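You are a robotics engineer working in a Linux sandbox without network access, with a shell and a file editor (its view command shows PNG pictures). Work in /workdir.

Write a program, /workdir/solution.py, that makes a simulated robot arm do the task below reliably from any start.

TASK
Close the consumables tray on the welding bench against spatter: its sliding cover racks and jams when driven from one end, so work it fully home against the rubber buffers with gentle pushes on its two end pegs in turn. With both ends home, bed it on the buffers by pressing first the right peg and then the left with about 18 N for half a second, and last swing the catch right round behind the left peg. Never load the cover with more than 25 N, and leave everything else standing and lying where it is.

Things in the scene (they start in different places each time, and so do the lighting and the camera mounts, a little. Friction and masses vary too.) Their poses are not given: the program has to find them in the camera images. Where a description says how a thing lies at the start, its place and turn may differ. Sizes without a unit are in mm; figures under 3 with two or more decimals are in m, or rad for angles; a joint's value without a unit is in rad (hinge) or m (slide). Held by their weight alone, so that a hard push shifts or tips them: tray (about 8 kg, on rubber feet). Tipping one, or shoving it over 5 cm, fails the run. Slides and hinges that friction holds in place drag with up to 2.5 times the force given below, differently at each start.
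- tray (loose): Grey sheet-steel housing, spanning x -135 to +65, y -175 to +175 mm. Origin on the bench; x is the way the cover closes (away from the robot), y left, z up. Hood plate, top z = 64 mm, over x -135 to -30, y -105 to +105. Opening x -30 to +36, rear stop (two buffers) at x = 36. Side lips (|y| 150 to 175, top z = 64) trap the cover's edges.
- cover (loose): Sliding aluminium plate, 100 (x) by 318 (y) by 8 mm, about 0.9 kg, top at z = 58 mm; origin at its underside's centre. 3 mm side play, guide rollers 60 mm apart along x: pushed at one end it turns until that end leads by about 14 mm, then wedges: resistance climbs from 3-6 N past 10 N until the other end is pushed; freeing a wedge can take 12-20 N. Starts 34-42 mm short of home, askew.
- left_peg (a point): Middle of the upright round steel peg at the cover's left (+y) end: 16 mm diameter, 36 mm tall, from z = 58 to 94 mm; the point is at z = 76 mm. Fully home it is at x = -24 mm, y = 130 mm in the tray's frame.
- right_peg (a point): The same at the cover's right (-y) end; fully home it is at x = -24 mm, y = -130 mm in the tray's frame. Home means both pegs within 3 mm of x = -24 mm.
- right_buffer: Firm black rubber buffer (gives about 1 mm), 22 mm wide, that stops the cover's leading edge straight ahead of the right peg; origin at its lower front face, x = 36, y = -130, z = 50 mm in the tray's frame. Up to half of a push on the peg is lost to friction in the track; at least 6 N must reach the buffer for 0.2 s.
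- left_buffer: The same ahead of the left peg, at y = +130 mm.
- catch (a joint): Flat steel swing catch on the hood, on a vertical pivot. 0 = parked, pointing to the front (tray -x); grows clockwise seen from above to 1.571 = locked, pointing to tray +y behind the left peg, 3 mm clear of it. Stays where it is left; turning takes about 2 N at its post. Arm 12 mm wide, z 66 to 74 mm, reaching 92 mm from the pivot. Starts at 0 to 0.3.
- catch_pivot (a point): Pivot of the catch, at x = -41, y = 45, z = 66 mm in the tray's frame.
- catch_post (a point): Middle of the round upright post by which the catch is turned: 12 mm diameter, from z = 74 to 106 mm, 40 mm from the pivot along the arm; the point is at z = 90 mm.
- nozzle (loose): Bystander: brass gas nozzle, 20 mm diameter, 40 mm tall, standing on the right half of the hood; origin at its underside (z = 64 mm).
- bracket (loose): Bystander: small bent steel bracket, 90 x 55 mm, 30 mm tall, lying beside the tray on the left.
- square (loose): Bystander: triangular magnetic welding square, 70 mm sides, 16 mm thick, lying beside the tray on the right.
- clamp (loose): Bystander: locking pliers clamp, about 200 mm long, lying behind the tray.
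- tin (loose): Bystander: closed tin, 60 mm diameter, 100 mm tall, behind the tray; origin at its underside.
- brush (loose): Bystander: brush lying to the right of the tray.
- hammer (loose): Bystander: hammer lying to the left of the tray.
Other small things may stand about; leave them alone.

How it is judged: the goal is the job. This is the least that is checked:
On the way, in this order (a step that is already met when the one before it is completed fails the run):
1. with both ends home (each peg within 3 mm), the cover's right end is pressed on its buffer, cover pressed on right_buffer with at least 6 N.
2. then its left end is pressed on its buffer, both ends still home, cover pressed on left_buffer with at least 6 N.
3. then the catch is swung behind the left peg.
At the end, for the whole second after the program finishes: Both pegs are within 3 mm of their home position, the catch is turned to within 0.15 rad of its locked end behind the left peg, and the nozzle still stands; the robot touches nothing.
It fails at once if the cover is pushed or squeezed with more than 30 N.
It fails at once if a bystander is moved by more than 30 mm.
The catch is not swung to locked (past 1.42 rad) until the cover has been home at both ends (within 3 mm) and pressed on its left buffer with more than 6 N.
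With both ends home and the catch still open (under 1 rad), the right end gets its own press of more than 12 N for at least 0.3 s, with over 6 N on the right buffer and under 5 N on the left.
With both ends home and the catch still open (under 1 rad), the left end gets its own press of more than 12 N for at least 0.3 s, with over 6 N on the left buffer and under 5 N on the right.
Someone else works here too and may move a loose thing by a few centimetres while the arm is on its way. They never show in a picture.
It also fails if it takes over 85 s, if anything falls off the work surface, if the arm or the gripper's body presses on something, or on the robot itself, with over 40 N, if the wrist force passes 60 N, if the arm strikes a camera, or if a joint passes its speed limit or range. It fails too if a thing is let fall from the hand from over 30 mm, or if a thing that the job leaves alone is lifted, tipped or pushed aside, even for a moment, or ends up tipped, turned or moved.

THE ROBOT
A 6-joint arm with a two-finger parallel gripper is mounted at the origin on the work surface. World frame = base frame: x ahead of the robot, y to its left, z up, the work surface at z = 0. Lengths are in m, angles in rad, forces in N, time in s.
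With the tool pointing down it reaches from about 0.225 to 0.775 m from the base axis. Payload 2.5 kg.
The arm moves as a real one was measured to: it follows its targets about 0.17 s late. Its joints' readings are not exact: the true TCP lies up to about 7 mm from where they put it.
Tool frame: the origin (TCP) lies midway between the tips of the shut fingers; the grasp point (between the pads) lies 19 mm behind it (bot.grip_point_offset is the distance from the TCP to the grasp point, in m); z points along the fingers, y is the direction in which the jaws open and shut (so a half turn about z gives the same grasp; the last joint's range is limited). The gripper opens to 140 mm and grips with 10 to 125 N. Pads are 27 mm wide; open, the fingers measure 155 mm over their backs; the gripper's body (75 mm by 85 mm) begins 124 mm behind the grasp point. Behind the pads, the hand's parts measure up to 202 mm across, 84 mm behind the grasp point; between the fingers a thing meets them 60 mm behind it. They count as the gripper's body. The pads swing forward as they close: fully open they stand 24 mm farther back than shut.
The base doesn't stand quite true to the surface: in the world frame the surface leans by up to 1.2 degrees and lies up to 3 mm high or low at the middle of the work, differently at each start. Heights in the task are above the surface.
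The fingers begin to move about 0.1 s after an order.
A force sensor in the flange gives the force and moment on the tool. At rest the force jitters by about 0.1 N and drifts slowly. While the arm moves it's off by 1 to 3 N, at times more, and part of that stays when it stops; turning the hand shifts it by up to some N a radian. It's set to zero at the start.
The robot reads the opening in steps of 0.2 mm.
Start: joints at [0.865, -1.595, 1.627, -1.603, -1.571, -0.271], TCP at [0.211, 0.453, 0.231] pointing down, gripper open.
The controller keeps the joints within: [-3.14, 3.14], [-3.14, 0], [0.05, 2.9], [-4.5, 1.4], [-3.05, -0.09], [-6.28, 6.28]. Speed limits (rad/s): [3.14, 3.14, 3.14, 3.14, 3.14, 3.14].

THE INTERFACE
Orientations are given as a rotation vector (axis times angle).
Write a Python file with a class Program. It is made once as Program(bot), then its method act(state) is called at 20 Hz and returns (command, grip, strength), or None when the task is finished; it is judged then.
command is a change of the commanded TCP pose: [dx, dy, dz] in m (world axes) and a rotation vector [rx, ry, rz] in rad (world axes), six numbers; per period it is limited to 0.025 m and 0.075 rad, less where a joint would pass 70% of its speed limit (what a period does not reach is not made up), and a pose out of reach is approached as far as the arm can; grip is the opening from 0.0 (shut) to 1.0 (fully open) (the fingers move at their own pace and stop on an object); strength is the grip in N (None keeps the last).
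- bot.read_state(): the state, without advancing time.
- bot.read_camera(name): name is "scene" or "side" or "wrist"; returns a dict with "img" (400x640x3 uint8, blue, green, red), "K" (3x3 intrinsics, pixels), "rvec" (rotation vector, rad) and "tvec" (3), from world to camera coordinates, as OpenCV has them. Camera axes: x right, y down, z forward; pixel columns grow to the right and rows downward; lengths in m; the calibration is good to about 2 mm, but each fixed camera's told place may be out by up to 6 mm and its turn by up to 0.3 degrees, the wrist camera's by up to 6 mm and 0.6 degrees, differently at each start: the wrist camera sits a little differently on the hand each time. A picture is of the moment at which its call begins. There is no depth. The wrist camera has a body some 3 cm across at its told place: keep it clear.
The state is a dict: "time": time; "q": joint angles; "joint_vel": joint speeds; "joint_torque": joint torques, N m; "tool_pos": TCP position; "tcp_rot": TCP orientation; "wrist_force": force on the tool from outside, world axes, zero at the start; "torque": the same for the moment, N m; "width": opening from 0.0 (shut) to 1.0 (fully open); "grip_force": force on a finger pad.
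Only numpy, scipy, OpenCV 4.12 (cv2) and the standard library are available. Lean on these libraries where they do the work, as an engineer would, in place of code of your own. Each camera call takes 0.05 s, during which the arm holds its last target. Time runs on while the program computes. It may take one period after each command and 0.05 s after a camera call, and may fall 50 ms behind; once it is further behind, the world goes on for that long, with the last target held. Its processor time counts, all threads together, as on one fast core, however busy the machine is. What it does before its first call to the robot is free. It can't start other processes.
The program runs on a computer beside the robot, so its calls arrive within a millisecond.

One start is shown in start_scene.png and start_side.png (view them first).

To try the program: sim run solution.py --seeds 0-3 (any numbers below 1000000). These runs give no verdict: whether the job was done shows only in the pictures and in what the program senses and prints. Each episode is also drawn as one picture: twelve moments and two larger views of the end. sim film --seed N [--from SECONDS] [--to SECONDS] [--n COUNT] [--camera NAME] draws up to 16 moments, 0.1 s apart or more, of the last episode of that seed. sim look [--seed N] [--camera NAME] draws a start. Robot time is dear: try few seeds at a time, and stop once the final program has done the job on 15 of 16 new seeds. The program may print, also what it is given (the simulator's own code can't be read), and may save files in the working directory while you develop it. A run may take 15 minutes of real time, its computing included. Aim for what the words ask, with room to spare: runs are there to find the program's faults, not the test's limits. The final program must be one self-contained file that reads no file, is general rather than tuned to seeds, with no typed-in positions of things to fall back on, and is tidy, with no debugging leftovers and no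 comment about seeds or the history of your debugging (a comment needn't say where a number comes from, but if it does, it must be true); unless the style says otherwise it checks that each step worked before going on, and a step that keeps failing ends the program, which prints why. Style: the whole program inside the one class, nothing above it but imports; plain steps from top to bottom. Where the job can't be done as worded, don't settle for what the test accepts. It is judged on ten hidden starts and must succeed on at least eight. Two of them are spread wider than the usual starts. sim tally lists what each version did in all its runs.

View /workdir/start_scene.png

View /workdir/start_side.png

```bash
cd /workdir; ls -la; sim --help; sim run --help; sim look --help; sim film --help; nproc; python3 -c "import cv2,scipy;print(cv2.__version__,scipy.__version__)"
```

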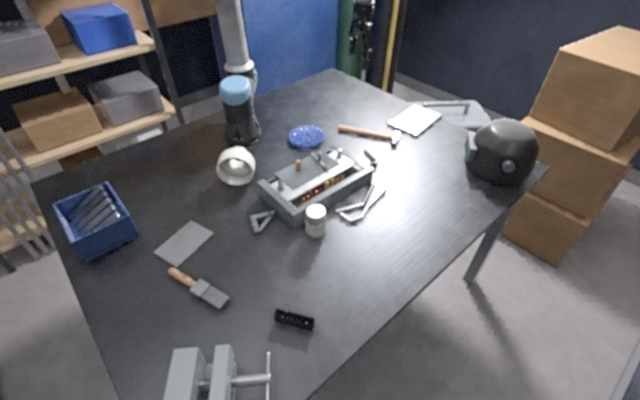

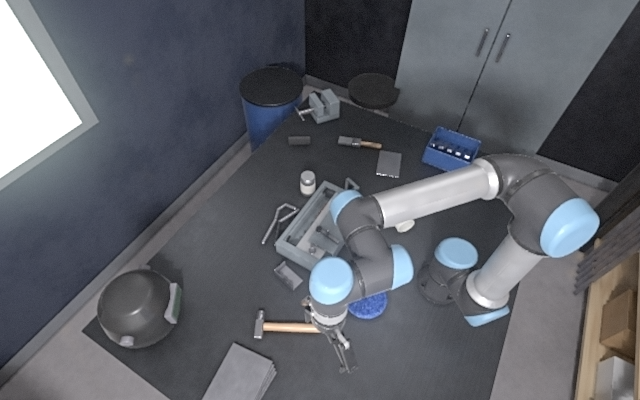

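```text
total 672
drwxr-xr-x  3 agent agent   4096 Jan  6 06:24 .
drwxr-xr-x 23 root  root    4096 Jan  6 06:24 ..
drwxr-xr-x  2 agent agent   4096 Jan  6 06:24 pics
-rw-r--r--  1 agent agent 339216 Jan  1  1970 start_scene.png
-rw-r--r--  1 agent agent 333192 Jan  1  1970 start_side.png
usage: sim [-h] {run,look,film,tally} ...

positional arguments:
  {run,look,film,tally}

options:
  -h, --help            show this help message and exit
usage: sim run [-h] [--seeds SEEDS] [--film] program

positional arguments:
  program

options:
  -h, --help     show this help message and exit
  --seeds SEEDS
  --film
usage: sim look [-h] [--seed SEED] [--camera CAMERA]

options:
  -h, --help       show this help message and exit
  --seed SEED
  --camera CAMERA
usage: sim film [-h] [--seed SEED] [--from START] [--to STOP] [--n N]
                [--camera CAMERA]

options:
  -h, --help       show this help message and exit
  --seed SEED
  --from START
  --to STOP
  --n N
  --camera CAMERA
4
4.12.0 1.16.1
```

```bash
cd /workdir; ls pics; for s in 0 1 2; do sim look --seed $s; done; sim look --seed 0 --camera wrist; ls pics
```

```text
picture: /workdir/pics/look_1.png
picture: /workdir/pics/look_2.png
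picture: /workdir/pics/look_3.png
picture: /workdir/pics/look_4.png
look_1.png
look_2.png
look_3.png
look_4.png
```

View /workdir/pics/look_1.png

View /workdir/pics/look_2.png

View /workdir/pics/look_3.png

View /workdir/pics/look_4.png

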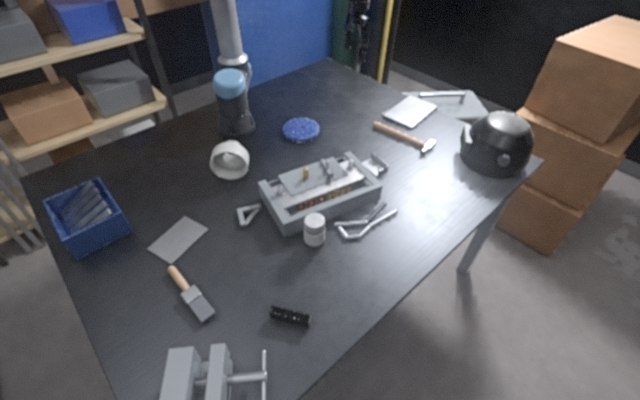

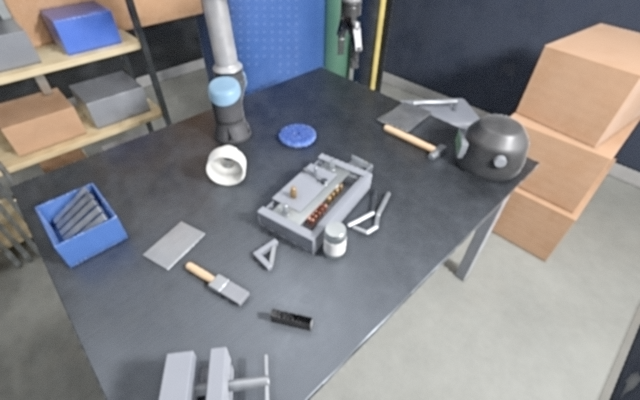

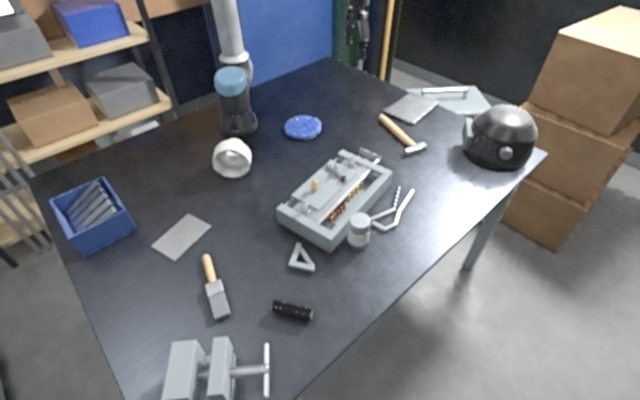

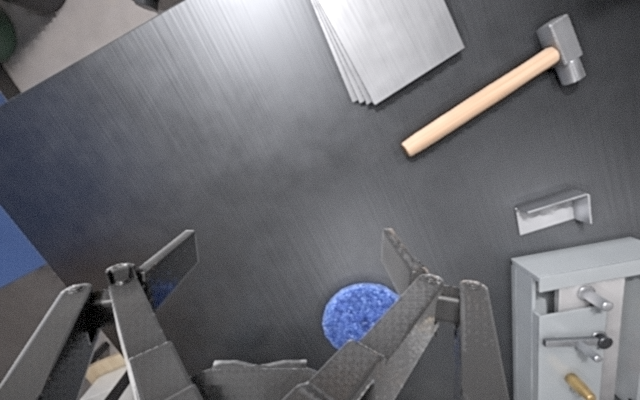

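```bash
cd /workdir; mkdir -p dev; cat > dev/probe.py <<'E'
import numpy as np, cv2, pickle
from scipy.spatial.transform import Rotation as R
class Program:
    def __init__(s,bot):
        s.bot=bot
    def act(s,st):
        np.set_printoptions(precision=4,suppress=True)
        print(st, s.bot.grip_point_offset)
        d={}
        for n in ("scene","side","wrist"):
            c=s.bot.read_camera(n); d[n]=c
            Rc=R.from_rotvec(np.ravel(c['rvec'])).as_matrix(); p=-Rc.T@np.ravel(c['tvec'])
            print(n,c.keys(),c['K'],p,Rc.T)
        Rt=R.from_rotvec(st['tcp_rot']).as_matrix()
        print(Rt, Rt.T@(p-st['tool_pos']), Rt.T@Rc.T)
        pickle.dump(d,open('/workdir/dev/probe.pkl','wb'))
        return None
E
sim run dev/probe.py --seeds 0
```

```text
seed 0: ran (1.45 s)
  peaks (forces smoothed over 0.04 s; joint_speed as a share of its limit): {'wrist_N': 0.03, 'joint_speed': 0.0}
  printed:
    {'time': 0.0, 'q': array([ 0.8647, -1.5945,  1.6272, -1.6035, -1.5708, -0.2713]), 'joint_vel': array([ 0.0009, -0.0005, -0.0019, -0.0005, -0.0014, -0.    ]), 'joint_torque': array([ -0.0296, -23.084 , -23.6538,  -2.6235,  -0.0146,   0.0087]), 'tool_pos': array([0.2106, 0.4535, 0.2312]), 'tcp_rot': array([ 2.6483,  1.69  , -0.    ]), 'wrist_force': array([0., 0., 0.]), 'torque': array([-0.0001, -0.0007,  0.0004]), 'grip_force': 0.0, 'width': 1.0003499999999999} 0.0188
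    scene dict_keys(['img', 'K', 'rvec', 'tvec']) [[351.9609   0.     314.3819]
     [  0.     351.9609 194.1032]
     [  0.       0.       1.    ]] [ 1.1372 -0.5937  0.8428] [[ 0.6676  0.5243 -0.5285]
     [ 0.7444 -0.4606  0.4834]
     [ 0.01   -0.7162 -0.6978]]
    side dict_keys(['img', 'K', 'rvec', 'tvec']) [[368.3155   0.     312.8413]
     [  0.     368.3155 195.9401]
     [  0.       0.       1.    ]] [0.0969 0.7027 1.1963] [[-0.8504 -0.4113  0.328 ]
     [-0.5261  0.6563 -0.5408]
     [ 0.0072 -0.6325 -0.7745]]
    wrist dict_keys(['img', 'K', 'rvec', 'tvec']) [[280.2187   0.     314.95  ]
     [  0.     280.2187 199.7237]
     [  0.       0.       1.    ]] [0.2634 0.5196 0.4547] [[ 0.9069 -0.4084 -0.1035]
     [-0.4213 -0.8789 -0.2237]
     [ 0.0004  0.2465 -0.9691]]
    [[ 0.4212  0.907  -0.    ]
     [ 0.907  -0.4212 -0.    ]
     [-0.      0.     -1.    ]] [ 0.0822  0.0201 -0.2235] [[-0.0001 -0.9691 -0.2465]
     [ 1.     -0.0002  0.0004]
     [-0.0004 -0.2465  0.9691]]
1 run
```

```bash
cd /workdir; cat > dev/collect.py <<'E'
import numpy as np, cv2, pickle, time, os
from scipy.spatial.transform import Rotation as R
class Program:
    def __init__(s,bot):
        s.bot=bot; s.g=s.run(); s.shots=[]; s.grip=0.0; s.p=None
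    def act(s,st):
        s.st=st
        if s.p is None: s.p=st['tool_pos'].copy(); s.R=R.from_rotvec(st['tcp_rot'])
        c=next(s.g,None)
        return None if c is None else (c,s.grip,60)
    def move(s,p,yaw,T):
        Rg=R.from_euler('z',yaw)*R.from_euler('x',np.pi)
        dp=np.array(p)-s.p; dr=(Rg*s.R.inv()).as_rotvec(); n=int(T*20)
        u=np.linspace(0,1,n+1); w=np.diff(u*u*(3-2*u))
        for k in w: yield np.r_[dp*k,dr*k]
        s.p=np.array(p); s.R=Rg
        for _ in range(10): yield np.zeros(6)
        print(s.st['time'],s.st['tool_pos']-s.p,s.st['wrist_force'])
    def shot(s,*names):
        for n in names:
            c=s.bot.read_camera(n); c['st']=s.bot.read_state(); c['name']=n; s.shots.append(c)
    def run(s):
        s.shot('scene','side','wrist')
        yield from s.move([0.45,0,0.25],0,2.5); s.shot('wrist','scene','side')
        yield from s.move([0.45,0,0.15],0,1); s.shot('wrist')
        yield from s.move([0.52,0.12,0.15],0,1); s.shot('wrist')
        yield from s.move([0.52,-0.12,0.15],0,1.2); s.shot('wrist')
        yield from s.move([0.52,-0.12,0.15],np.pi/2,2); s.shot('wrist','scene')
        yield from s.move([0.52,0.10,0.15],np.pi/2,1.2); s.shot('wrist')
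        i=0
        while os.path.exists(f'/workdir/dev/c{i}.pkl'): i+=1
        pickle.dump(s.shots,open(f'/workdir/dev/c{i}.pkl','wb'))
E
sim run dev/collect.py --seeds 0; python3 -c "
import pickle,cv2,numpy as np
S=pickle.load(open('dev/c0.pkl','rb'))
W=[c['img'] for c in S if c['name']=='wrist'][1:]
cv2.imwrite('dev/a.png',np.vstack([np.hstack(W[i:i+2]) for i in (0,2,4)]))
cv2.imwrite('dev/b.png',cv2.resize(W[1],None,fx=2.5,fy=2.5,interpolation=cv2.INTER_CUBIC))
"
```

```text
seed 0: ran (13.8 s)
  peaks (forces smoothed over 0.04 s; joint_speed as a share of its limit): {'wrist_N': 1.04, 'joint_speed': 0.37}
  printed:
    3.15 [-6.96129603e-06  2.24400339e-05 -2.49199397e-06] [ 4.87008405 -4.13921641 -0.59306702]
    4.8 [-1.36778070e-05  8.33542729e-06  2.45537660e-05] [ 4.73765839 -4.24627808  0.13115921]
    6.35 [-2.04059780e-05 -2.00706646e-05 -4.96621402e-06] [ 4.63579549 -4.28648766 -0.01524139]
    8.1 [-4.00348876e-06  4.74022108e-05 -5.82196945e-06] [ 5.0578323  -3.64201675  0.18085035]
    10.65 [1.13835048e-05 1.13975173e-05 4.86377065e-06] [-2.53691329  0.41833093  0.24653918]
    12.45 [-3.59324740e-06 -3.74655453e-05 -4.16895197e-06] [-2.92047884 -0.17882508  0.17991768]
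seed 0 drawn, picture: /workdir/pics/film_2_0.png
1 run
```

View /workdir/dev/a.png

View /workdir/dev/b.png

View /workdir/pics/film_2_0.png

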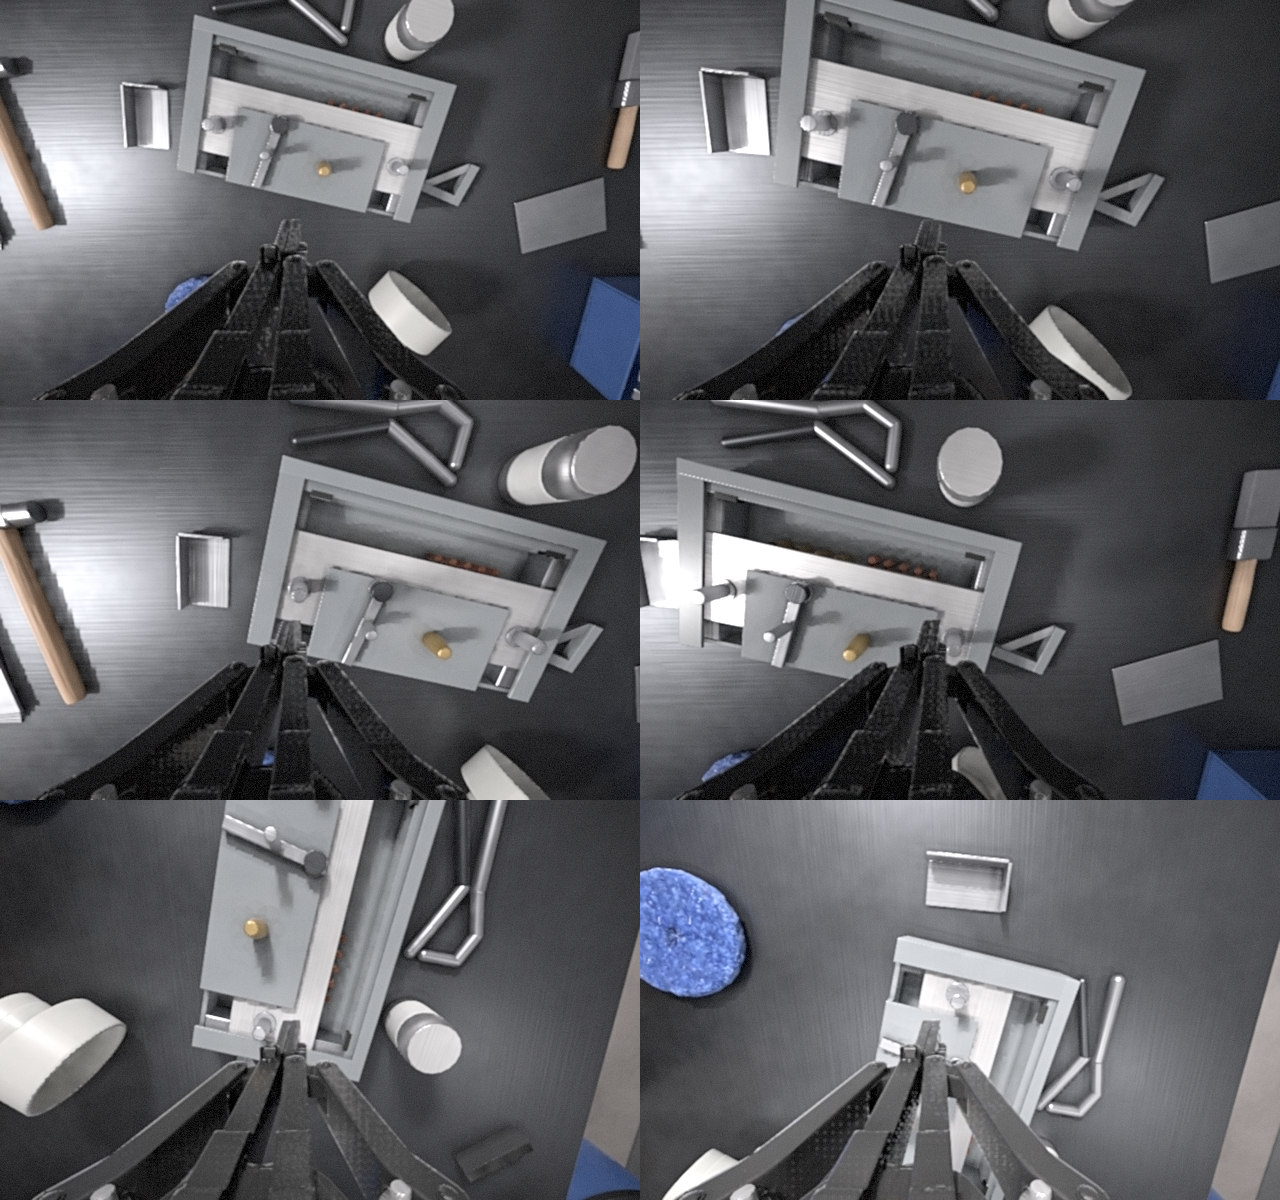

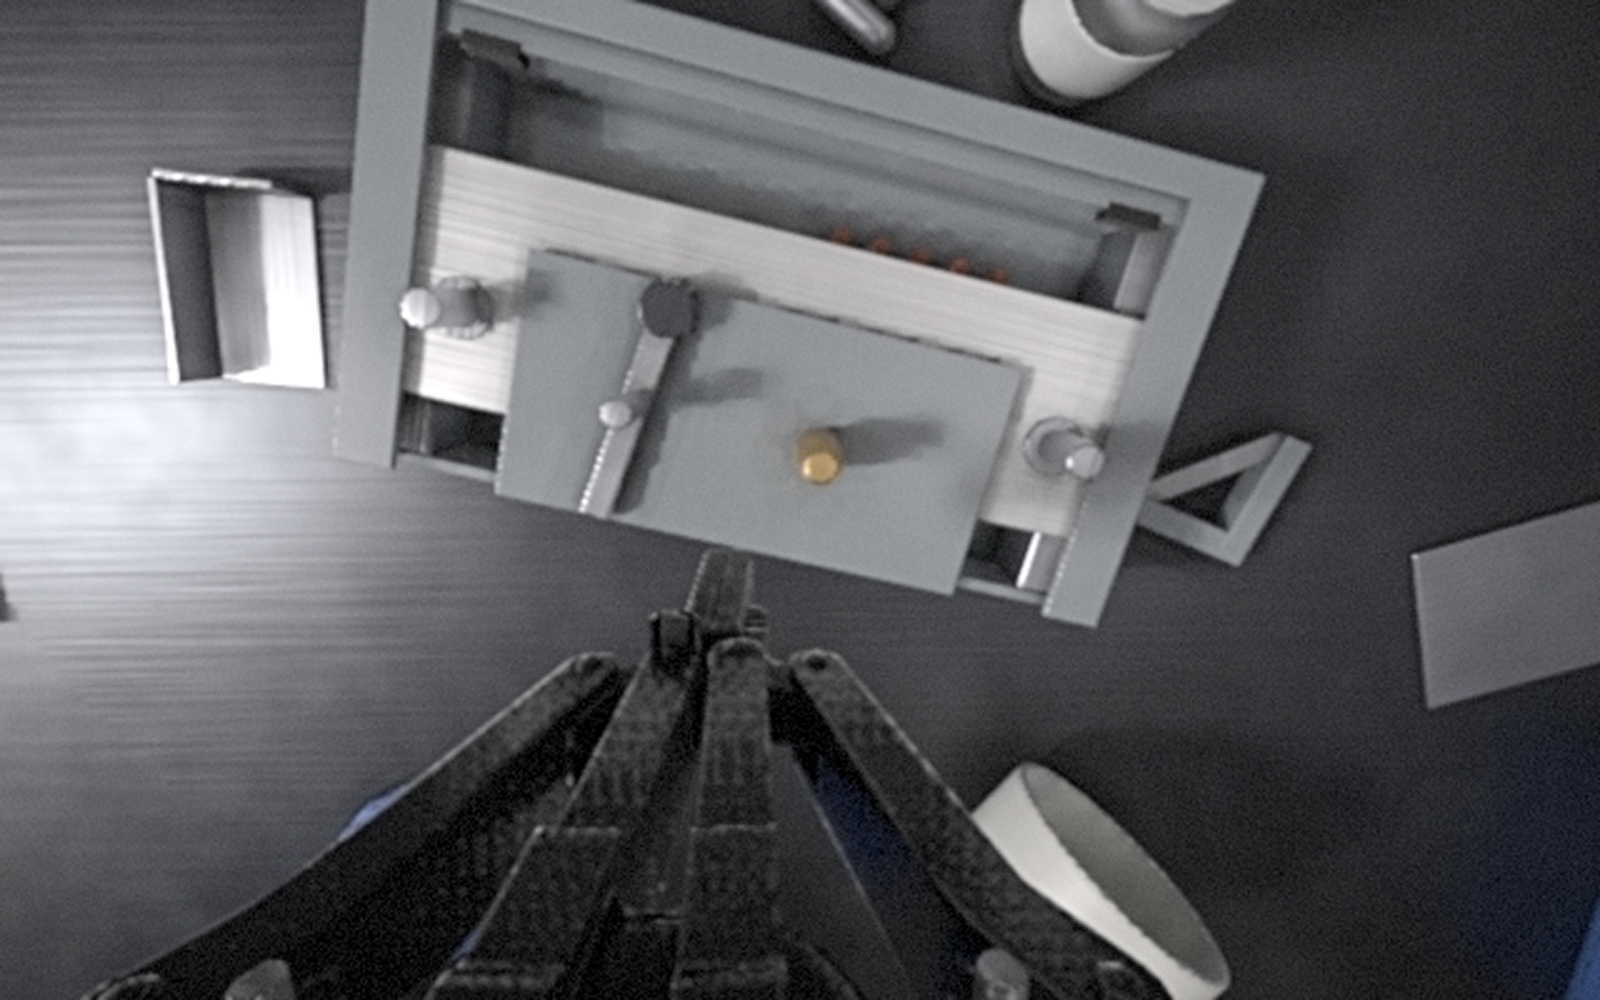

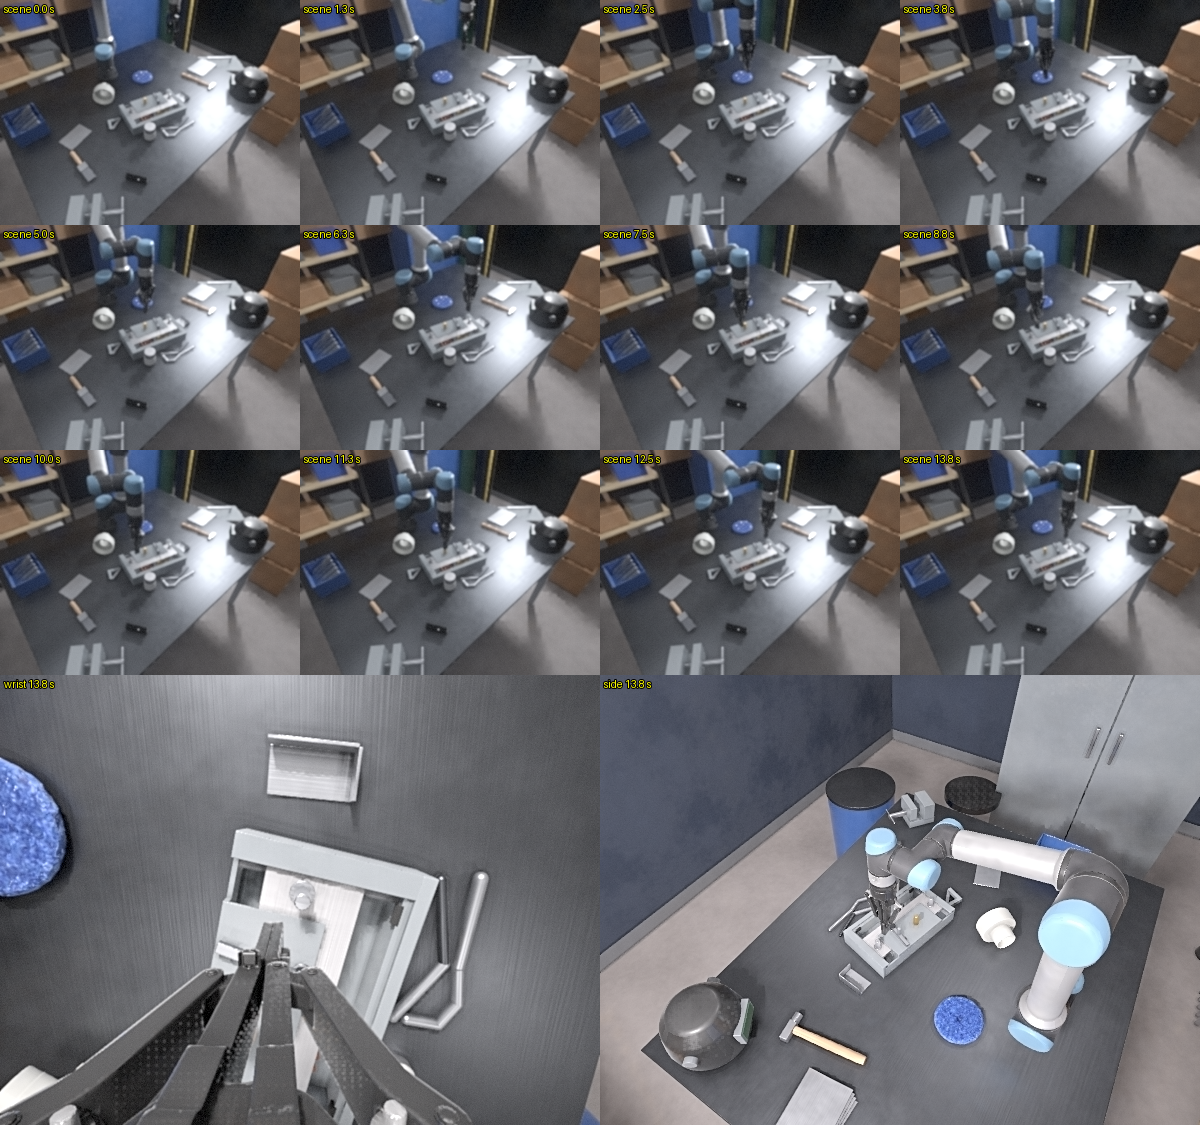

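```bash
cd /workdir; cat > dev/rect.py <<'E'
import pickle,cv2,numpy as np
from scipy.spatial.transform import Rotation as R
S=pickle.load(open('dev/c0.pkl','rb'))
W=[c for c in S if c['name']=='wrist'][1:]
c=W[1]
obj=np.array([[65,-175,64],[-135,-175,64],[-135,175,64],[-135,105,64],[-135,-105,64],[-30,105,64],[-30,-105,64]])/1000.
px=(np.array([[1265,175],[1097,626],[333,455],[496,492],[951,594],[532,249],[1021,367]])+.5)/2.5-.5
ok,r,t=cv2.solvePnP(obj,px,c['K'],None)
print(cv2.projectPoints(obj,r,t,c['K'],None)[0][:,0]-px)
Rc=R.from_rotvec(np.ravel(c['rvec']))
print(Rc.inv().apply(t.ravel()-np.ravel(c['tvec'])),(Rc.inv()*R.from_rotvec(r.ravel())).as_euler('xyz',degrees=True))
x,y=np.meshgrid(np.arange(80,-150,-.25),np.arange(190,-190,-.25),indexing='ij')
P=np.stack([x,y,x*0+64],-1)/1000
uv=cv2.projectPoints(P.reshape(-1,3),r,t,c['K'],None)[0].reshape(*x.shape,2).astype('f4')
im=cv2.remap(c['img'],uv,None,cv2.INTER_CUBIC)
for X in range(-140,80,10):
    cv2.line(im,(0,(80-X)*4),(25,(80-X)*4),(0,0,255));cv2.putText(im,str(X),(26,(80-X)*4+4),0,.4,(0,0,255))
    cv2.line(im,(750,(80-X)*4),(770,(80-X)*4),(0,0,255))
cv2.imwrite('dev/a.png',im)
a=[cv2.resize(w['img'][170:290,230:370],None,fx=5,fy=5,interpolation=cv2.INTER_CUBIC) for w in (W[3],W[5])]
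cv2.imwrite('dev/b.png',np.hstack(a))
E
python3 dev/rect.py
```

View /workdir/dev/a.png

View /workdir/dev/b.png

```text
[[-0.53641177 -0.24277971]
 [-0.3978483   0.23528027]
 [ 0.73621119  0.30765892]
 [-0.15581671 -0.06047799]
 [ 0.38592297  0.10516449]
 [-0.68173408 -0.84251142]
 [ 0.72097306  0.58556286]]
[ 0.56620977 -0.02423169  0.00786448] [  0.25907363   0.35062949 -13.40146282]
```

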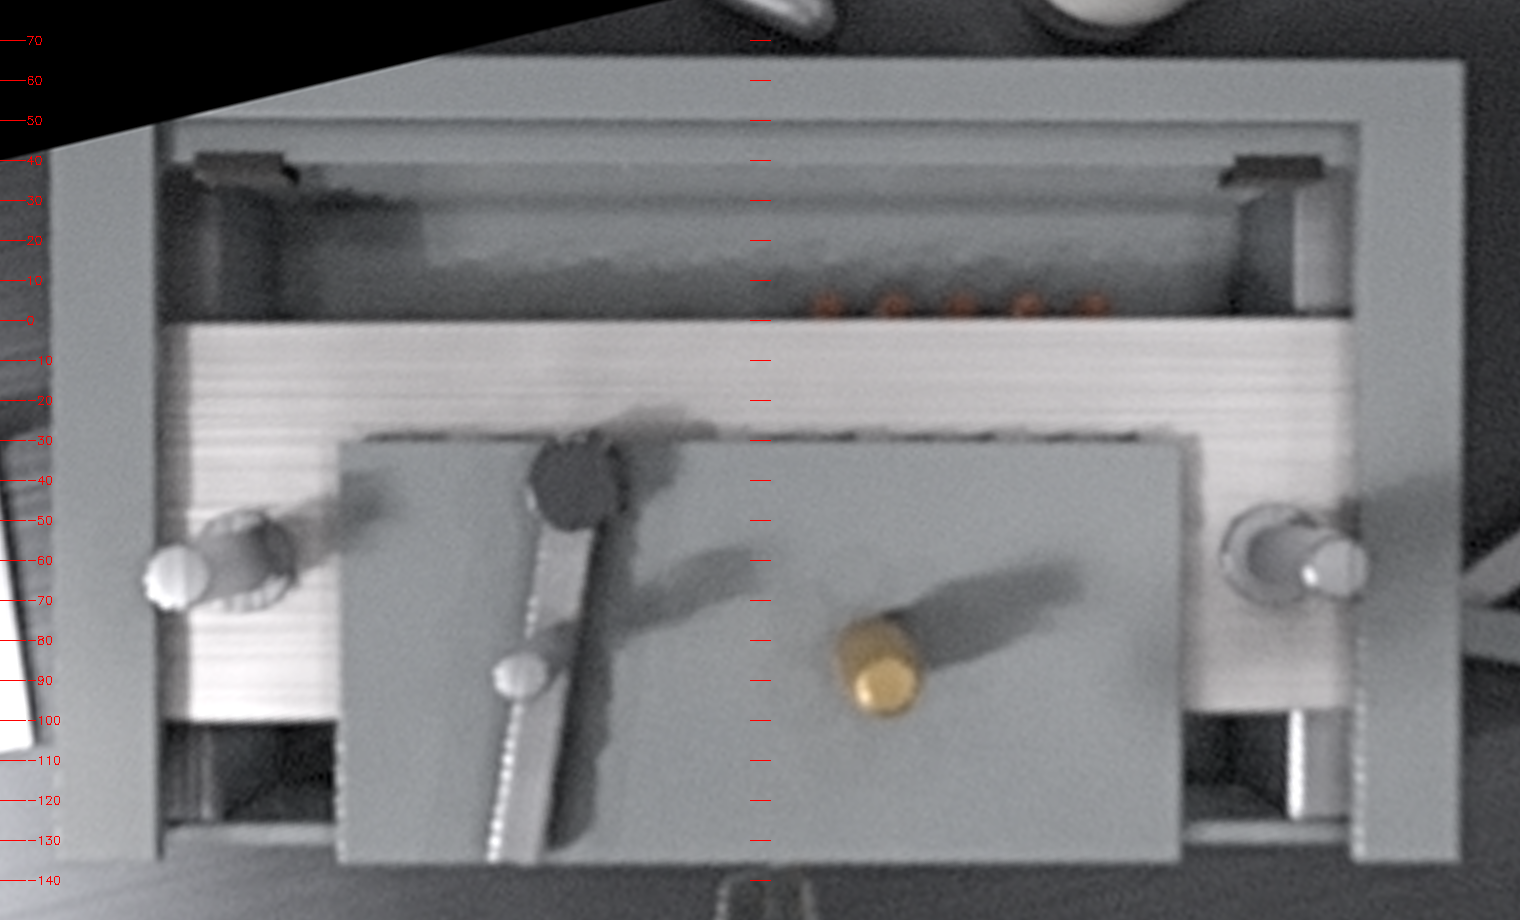

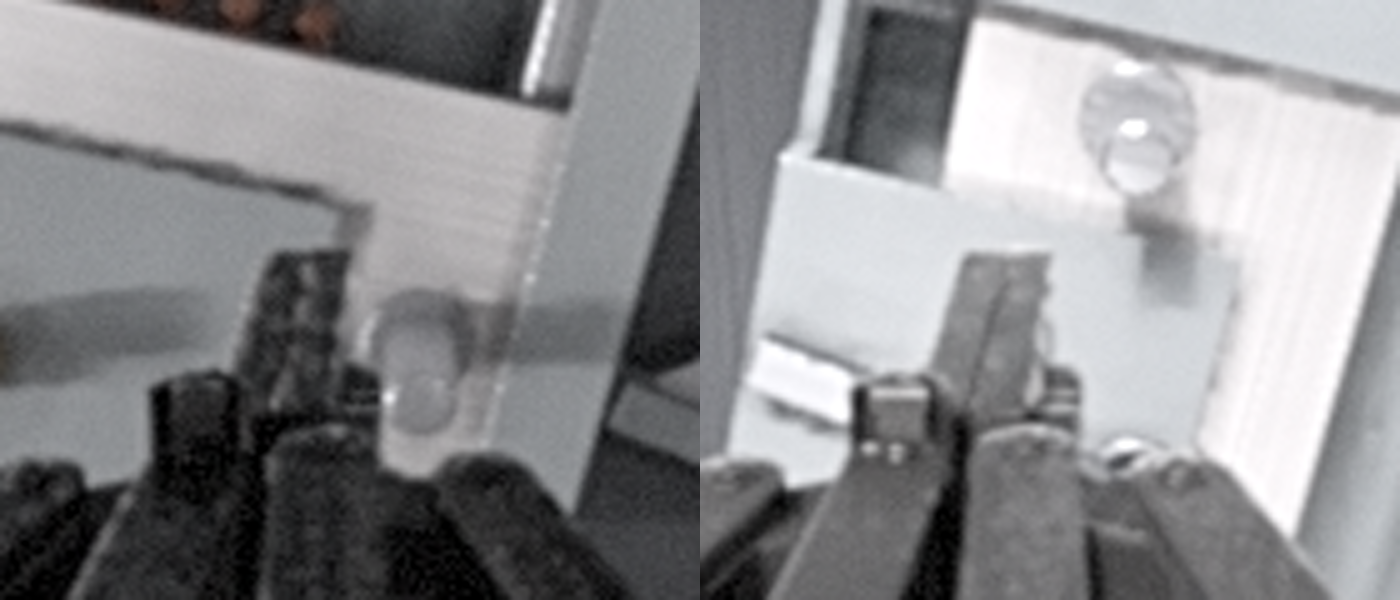

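```bash
cd /workdir; cat > dev/head.py <<'E'
import cv2
import numpy as np
from scipy.optimize import least_squares
from scipy.spatial.transform import Rotation


class Program:
    """Works the tray's cover home with the shut fingertips, beds it and locks the catch."""

    DT = 0.05
    LEFT, RIGHT = 1, -1
    NAMES = {1: "left", -1: "right"}

    # The tray's own dimensions, in its frame (m).
    TOP_Z = 0.064
    TOP_EDGES = np.array([  # x0, y0, x1, y1 of the straight edges of rim, lips and hood
        [65, -175, 65, 175], [50, -150, 50, 150],
        [-135, 175, 65, 175], [-135, -175, 65, -175],
        [-135, 150, 50, 150], [-135, -150, 50, -150],
        [-135, 150, -135, 175], [-135, -175, -135, -150],
        [-135, -105, -135, 105], [-30, -105, -30, 105],
        [-135, 105, -30, 105], [-135, -105, -30, -105]]) / 1000
    COVER_Z, COVER_AHEAD, COVER_BEHIND = 0.058, 0.060, 0.040  # its edges, from the pegs
    PEG_Y, PEG_RADIUS, PEG_TOP, HOME_X = 0.130, 0.008, 0.094, -0.024
    COLLAR_RADIUS, COLLAR_TOP = 0.012, 0.061
    PIVOT = np.array([-0.041, 0.045])
    ARM_HALF_WIDTH, ARM_TOP = 0.006, 0.074
    POST_REACH, POST_RADIUS, POST_TOP = 0.040, 0.006, 0.106
    LOCKED = np.pi / 2

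    # The shut fingertips: half their size along the tool's x and y (m).
    TIP_X, TIP_Y = 0.0135, 0.007
E
cat > dev/vis.py <<'E'

    # ------------------------------------------------------------------ seeing

    def take_picture(self):
        """Reads the wrist camera and keeps its pose, corrected by the fingertips' offset."""
        state = self.bot.read_state()
        shot = self.bot.read_camera("wrist")
        grey = cv2.cvtColor(shot["img"], cv2.COLOR_BGR2GRAY).astype(np.float32)
        self.image = shot["img"]
        self.grey = cv2.GaussianBlur(grey, (0, 0), 0.7)
        self.K = np.asarray(shot["K"])
        self.camera_rot = Rotation.from_rotvec(np.ravel(shot["rvec"])).as_matrix()
        self.camera_pos = np.ravel(shot["tvec"]) + self.camera_shift
        self.tool_rot = Rotation.from_rotvec(state["tcp_rot"]).as_matrix()
        self.tool_pos = np.asarray(state["tool_pos"])

    def to_world(self, points):
        return np.asarray(points) @ self.tray_rot.T + self.tray_pos

    def to_tray(self, points):
        return (np.asarray(points) - self.tray_pos) @ self.tray_rot

    def to_pixels(self, world, shift=0.0):
        rays = (world @ self.camera_rot.T + self.camera_pos + shift) @ self.K.T
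        return rays[..., :2] / rays[..., 2:]

    def in_view(self, pixels):
        """True for pixels inside the picture and clear of the wedge that the hand hides."""
        tip = self.to_pixels(self.tool_pos + self.tool_rot @ [self.TIP_X, 0, 0])
        across, below = pixels[..., 0] - tip[0], pixels[..., 1] - tip[1]
        hidden = (below > -4) & (np.abs(across) < 18 + 1.4 * below)
        size = np.array(self.grey.shape[::-1])
        return ~hidden & np.all((pixels > 3) & (pixels < size - 4), axis=-1)

    def brightness(self, pixels):
        grid = pixels.reshape(-1, pixels.shape[-2], 2).astype(np.float32)
        values = cv2.remap(self.grey, grid, None, cv2.INTER_LINEAR, borderMode=cv2.BORDER_REPLICATE)
        return values.reshape(pixels.shape[:-1])

    def contrast(self, points, outward):
        """How much brighter it is just inside than just outside tray-frame outline points (-1..1)."""
        inside = self.to_pixels(self.to_world(points - 0.001 * outward))
        outside = self.to_pixels(self.to_world(points + 0.001 * outward))
        step = self.brightness(inside) - self.brightness(outside)
        return step / (np.abs(step) + 25) * self.in_view(inside) * self.in_view(outside)

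    def circle_score(self, centres, radius):
        """How well a level circle about each tray-frame centre follows an edge."""
        turn = np.linspace(0, 2 * np.pi, 32, endpoint=False)
        outward = np.stack([np.cos(turn), np.sin(turn), 0 * turn], axis=-1)
        return np.abs(self.contrast(centres[..., None, :] + radius * outward, outward)).mean(axis=-1)

    def top_outline(self):
        """Points every 5 mm along the tray's top edges, and the edges' normals there."""
        points, normals = [], []
        for x0, y0, x1, y1 in self.TOP_EDGES:
            length = np.hypot(x1 - x0, y1 - y0)
            count = round(length / 0.005)
            points.append(np.linspace([x0, y0, self.TOP_Z], [x1, y1, self.TOP_Z], count + 1)[1:-1])
            normals.append(np.tile([(y1 - y0) / length, (x0 - x1) / length, 0], (count - 1, 1)))
        return np.vstack(points), np.vstack(normals)

    def search_tray(self, headings):
        """Finds the tray roughly: matches its outline's edge directions in a view from above."""
        cell, half, radius = 0.003, 160, 76
        under_camera = -self.camera_rot.T @ self.camera_pos
        span = np.arange(-half, half + 1) * cell
        x, y = np.meshgrid(under_camera[0] + span, under_camera[1] + span)
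        pixels = self.to_pixels(np.stack([x, y, np.full_like(x, self.TOP_Z)], axis=-1))
        plan = cv2.GaussianBlur(self.brightness(pixels), (0, 0), 0.6)
        gx, gy = cv2.Sobel(plan, cv2.CV_32F, 1, 0), cv2.Sobel(plan, cv2.CV_32F, 0, 1)
        weight = self.in_view(pixels) / (gx ** 2 + gy ** 2 + 40 ** 2)
        field = np.dstack([(gx ** 2 - gy ** 2) * weight, 2 * gx * gy * weight]).astype(np.float32)
        field = cv2.GaussianBlur(field, (0, 0), 0.7)

        points, normals = self.top_outline()
        best = -np.inf
        for heading in headings:
            rot = Rotation.from_euler("z", heading).as_matrix()
            column, row = (np.round((points @ rot.T)[:, :2] / cell).astype(int) + radius).T
            doubled = 2 * (np.arctan2(normals[:, 1], normals[:, 0]) + heading)
            template = np.zeros((2 * radius + 1, 2 * radius + 1, 2), np.float32)
            template[row, column] = np.column_stack([np.cos(doubled), np.sin(doubled)])
            _, score, _, (i, j) = cv2.minMaxLoc(cv2.matchTemplate(field, template, cv2.TM_CCORR))
            if score > best:
                best, self.tray_rot = score, rot
                self.tray_pos = np.array([x[0, i + radius], y[j + radius, 0], 0.0])

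    def fit_tray(self):
        """Refines the tray's pose on its top edges; returns whether they bear it out."""
        points, normals = self.top_outline()
        for reach in (6, 4, 2.5, 2):
            pixels = self.to_pixels(self.to_world(points))
            along = self.to_pixels(self.to_world(points + 0.001 * np.cross(normals, [0, 0, 1]))) - pixels
            across = along[:, ::-1] * [1, -1] / np.linalg.norm(along, axis=1, keepdims=True)
            offsets = np.arange(-reach, reach + 0.1, 0.25)
            probes = pixels[:, None] + offsets[:, None] * across[:, None]
            steps = np.abs(self.brightness(probes + across[:, None]) - self.brightness(probes - across[:, None]))
            peak = np.argmax(steps * np.exp(-0.5 * (offsets / reach) ** 2), axis=1)
            visible = self.in_view(pixels)
            used = visible & (steps[np.arange(len(peak)), peak] > 6)
            if used.sum() < 120:
                return False
            found = (pixels + offsets[peak, None] * across)[used]

            def misfit(pose):
                world = Rotation.from_rotvec(pose[:3]).apply(points[used]) + pose[3:]
                gaps = np.sum((self.to_pixels(world) - found) * across[used], axis=1)
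                return np.r_[gaps, pose[:2] / 0.02]  # the bench is nearly level

            guess = np.r_[Rotation.from_matrix(self.tray_rot).as_rotvec(), self.tray_pos]
            fit = least_squares(misfit, guess, loss="soft_l1", f_scale=0.4, max_nfev=10, ftol=1e-3)
            self.tray_rot, self.tray_pos = Rotation.from_rotvec(fit.x[:3]).as_matrix(), fit.x[3:]
        self.quality = np.sum(np.abs(fit.fun[:-2]) < 1) / visible.sum()
        return self.quality > 0.6 and abs(self.tray_pos[2]) < 0.025

    def measure_cover(self):
        """Finds each peg's x from the cover's leading and trailing edges."""
        ends = np.r_[0.109:0.147:0.004]
        y = np.r_[-0.146:0.147:0.004, -ends, ends]
        trailing = np.arange(len(y)) >= len(y) - 2 * len(ends)
        edge = np.where(trailing, -self.COVER_BEHIND, self.COVER_AHEAD)
        outward = np.outer(np.sign(edge), [1, 0, 0])
        weight = np.where(trailing, 2.0, 1.0)
        middle, skew = self.HOME_X - 0.024, 0.0
        for step, travels, skews in ((0.001, 30, 12), (0.0002, 6, 6)):
            middles, halves = np.meshgrid(middle + step * np.arange(-travels, travels + 1),
                                          skew + step * np.arange(-skews, skews + 1))
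            x = middles[..., None] + halves[..., None] * y / self.PEG_Y + edge
            points = np.stack(np.broadcast_arrays(x, y, self.COVER_Z), axis=-1)
            score = self.contrast(points, outward) @ weight / weight.sum()
            middle, skew = middles.flat[score.argmax()], halves.flat[score.argmax()]
        self.peg_x = {self.LEFT: middle + skew, self.RIGHT: middle - skew}
        self.cover_score = score.max()
        return score.max() > 0.15

    def measure_side_play(self):
        """How far the pegs stand to the left of their nominal lines."""
        shifts = np.arange(-0.004, 0.0041, 0.00025)
        score = 0
        for side, x in self.peg_x.items():
            for radius, z in ((self.PEG_RADIUS, self.PEG_TOP), (self.COLLAR_RADIUS, self.COLLAR_TOP)):
                centres = np.stack(np.broadcast_arrays(x, side * self.PEG_Y + shifts, z), axis=-1)
                score = score + self.circle_score(centres, radius)
        return shifts[np.argmax(score)]

    def catch_axes(self, angle):
        """Unit vectors along the catch's arm and along its swing, in the tray's frame."""
        cos, sin = np.cos(angle), np.sin(angle)
        return np.stack([-cos, sin, 0 * cos], axis=-1), np.stack([sin, cos, 0 * cos], axis=-1)

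    def measure_catch(self):
        """The catch's angle, from the edges of its arm and the top of its post."""
        angles = np.arange(-0.1, self.LOCKED + 0.1, 0.01)
        along, swing = self.catch_axes(angles)
        spine = np.r_[self.PIVOT, self.ARM_TOP] + np.r_[0.016:0.091:0.002][:, None] * along[:, None]
        score = self.circle_score(np.r_[self.PIVOT, self.POST_TOP] + self.POST_REACH * along, self.POST_RADIUS)
        for outward in (swing[:, None], -swing[:, None]):
            score += np.abs(self.contrast(spine + self.ARM_HALF_WIDTH * outward, outward)).mean(axis=-1)
        self.catch_scores = score
        return angles[score.argmax()]

    def fingertip_scores(self, shifts):
        """How well the dark fingertips' outline fits the picture for each shift of the camera."""
        end = [[self.TIP_X, y, 0, 0, 0, 1] for y in np.linspace(-0.8, 0.8, 12) * self.TIP_Y]
        flanks = [[self.TIP_X, side * self.TIP_Y, -z, 0, side, 0]
                  for side in (-1, 1) for z in np.linspace(0.004, 0.030, 8)]
        outline = np.array(end + flanks)
        points = outline[:, :3] @ self.tool_rot.T + self.tool_pos
        pixels = self.to_pixels(points, shifts[:, None])
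        outward = self.to_pixels(points + 0.001 * outline[:, 3:] @ self.tool_rot.T) - self.to_pixels(points)
        outward *= 1.2 / np.linalg.norm(outward, axis=1, keepdims=True)
        step = self.brightness(pixels + outward) - self.brightness(pixels - outward)
        return np.mean(step / (np.abs(step) + 40), axis=1)
E
cat > dev/off.py <<'E'
import pickle,sys,time,cv2,numpy as np
from scipy.spatial.transform import Rotation
def draw(p,ang=None,dy=0,ok=True,Z=2):
    im=cv2.resize(p.image,None,fx=Z,fy=Z,interpolation=cv2.INTER_CUBIC)
    def dots(P,c,w=False):
        for u in p.to_pixels(P if w else p.to_world(P)).reshape(-1,2): cv2.circle(im,tuple(np.round((u+.5)*Z-.5).astype(int).tolist()),1,c,-1)
    dots(p.top_outline()[0],(0,255,0) if ok else (0,0,255))
    t=np.linspace(0,6.28,14)
    C=lambda x,y,z,r:np.c_[x+r*np.cos(t),y+r*np.sin(t),z+0*t]
    l,r=p.peg_x[1],p.peg_x[-1]; y=np.r_[-.146:.147:.008]
    for e in (.06,-.04): dots(np.c_[(l+r)/2+(l-r)/2*y/.13+e,y,.058+0*y],(255,0,0))
    for s in (1,-1): dots(C(p.peg_x[s],s*.13+dy,.094,.008),(0,0,255));dots(C(p.peg_x[s],s*.13+dy,.061,.012),(255,0,255))
    if ang is not None:
        a,_=p.catch_axes(np.array(ang)); dots(C(*(p.PIVOT+.04*a[:2]),.106,.006),(0,255,255))
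    dots(np.array([[.0135,y,0] for y in (-.007,0,.007)])@p.tool_rot.T+p.tool_pos,(0,255,255),True)
    return im
class Bot:
    def read_state(s): return s.c['st']
    def read_camera(s,n): return s.c
if __name__=='__main__':
    exec(open('dev/head.py').read()+open('dev/vis.py').read())
    p=Program();p.bot=Bot();p.camera_shift=np.zeros(3)
    W=[c for c in pickle.load(open(sys.argv[1],'rb')) if c['name']=='wrist'][1:]
    g=np.r_[-.011:.0111:.00025]; sh=np.stack(np.broadcast_arrays(g[:,None],g,0),-1).reshape(-1,3)
    tot=0
    for c in W:
        p.bot.c=c;p.take_picture();t=time.time();s=p.fingertip_scores(sh);tot=tot+s;print(sh[s.argmax()],s.max(),time.time()-t)
    p.camera_shift=sh[tot.argmax()]
    ims=[]
    for c in W:
        p.bot.c=c;p.take_picture();t=time.time();p.search_tray(np.radians(np.arange(-60,61,2)));t1=time.time();c0=p.tray_pos.copy()
        ok=p.fit_tray();t2=time.time();p.measure_cover();dy=p.measure_side_play();a=p.measure_catch();t3=time.time()
        print(ok,round(p.quality,2),c0.round(4),p.tray_pos.round(4),Rotation.from_matrix(p.tray_rot).as_euler('xyz',degrees=True).round(2),np.round(list(p.peg_x.values()),4),round(p.cover_score,2),round(dy,4),round(a,2),np.round([t1-t,t2-t1,t3-t2],3))
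        ims.append(draw(p,a,dy,ok))
    cv2.imwrite('dev/a.png',np.vstack([np.hstack([i[:600,100:1100] for i in ims[k:k+2]]) for k in (0,2)]))
E
python3 dev/off.py dev/c0.pkl
```

View /workdir/dev/a.png

```text
[0.001   0.00625 0.     ] 0.2154844 0.01925349235534668
[0.00125 0.004   0.     ] 0.33254972 0.012428760528564453
[-0.00475  0.00475  0.     ] 0.48948115 0.01329660415649414
[0.00075 0.00525 0.     ] 0.595832 0.011070489883422852
[0.00075 0.0055  0.     ] 0.66546315 0.011907100677490234
[0.0005 0.0055 0.    ] 0.5992004 0.012261152267456055
True 0.89 [ 0.5735 -0.0223  0.    ] [ 0.5721 -0.0223  0.0081] [  0.59   0.3  -13.48] [-0.061  -0.0586] 0.72 -0.0007 0.15 [0.377 0.018 0.035]
True 0.87 [ 0.5735 -0.0253  0.    ] [ 0.572  -0.0228  0.0083] [  0.49   0.05 -13.51] [-0.0608 -0.0584] 0.75 0.0015 0.15 [0.36  0.019 0.033]
True 0.89 [ 0.5745 -0.0253  0.    ] [ 0.5731 -0.0219  0.0072] [  0.67  -0.11 -13.56] [-0.0606 -0.0582] 0.58 -0.0012 0.15 [0.514 0.017 0.037]
True 0.86 [ 0.5715 -0.0193  0.    ] [ 0.5713 -0.0243  0.0094] [  0.16  -0.32 -13.37] [-0.0608 -0.0576] 0.65 -0.004 0.15 [0.39  0.03  0.046]
True 0.93 [ 0.5693 -0.0295  0.    ] [ 0.5667 -0.0214  0.0049] [  0.27   4.64 -13.41] [-0.0614 -0.0602] 0.51 0.004 0.1 [0.509 0.024 0.051]
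False 0.52 [ 0.5723 -0.0225  0.    ] [ 0.5692 -0.0189  0.0099] [  0.7    2.56 -13.48] [-0.061  -0.0606] 0.26 0.0003 1.4 [0.452 0.025 0.051]
```

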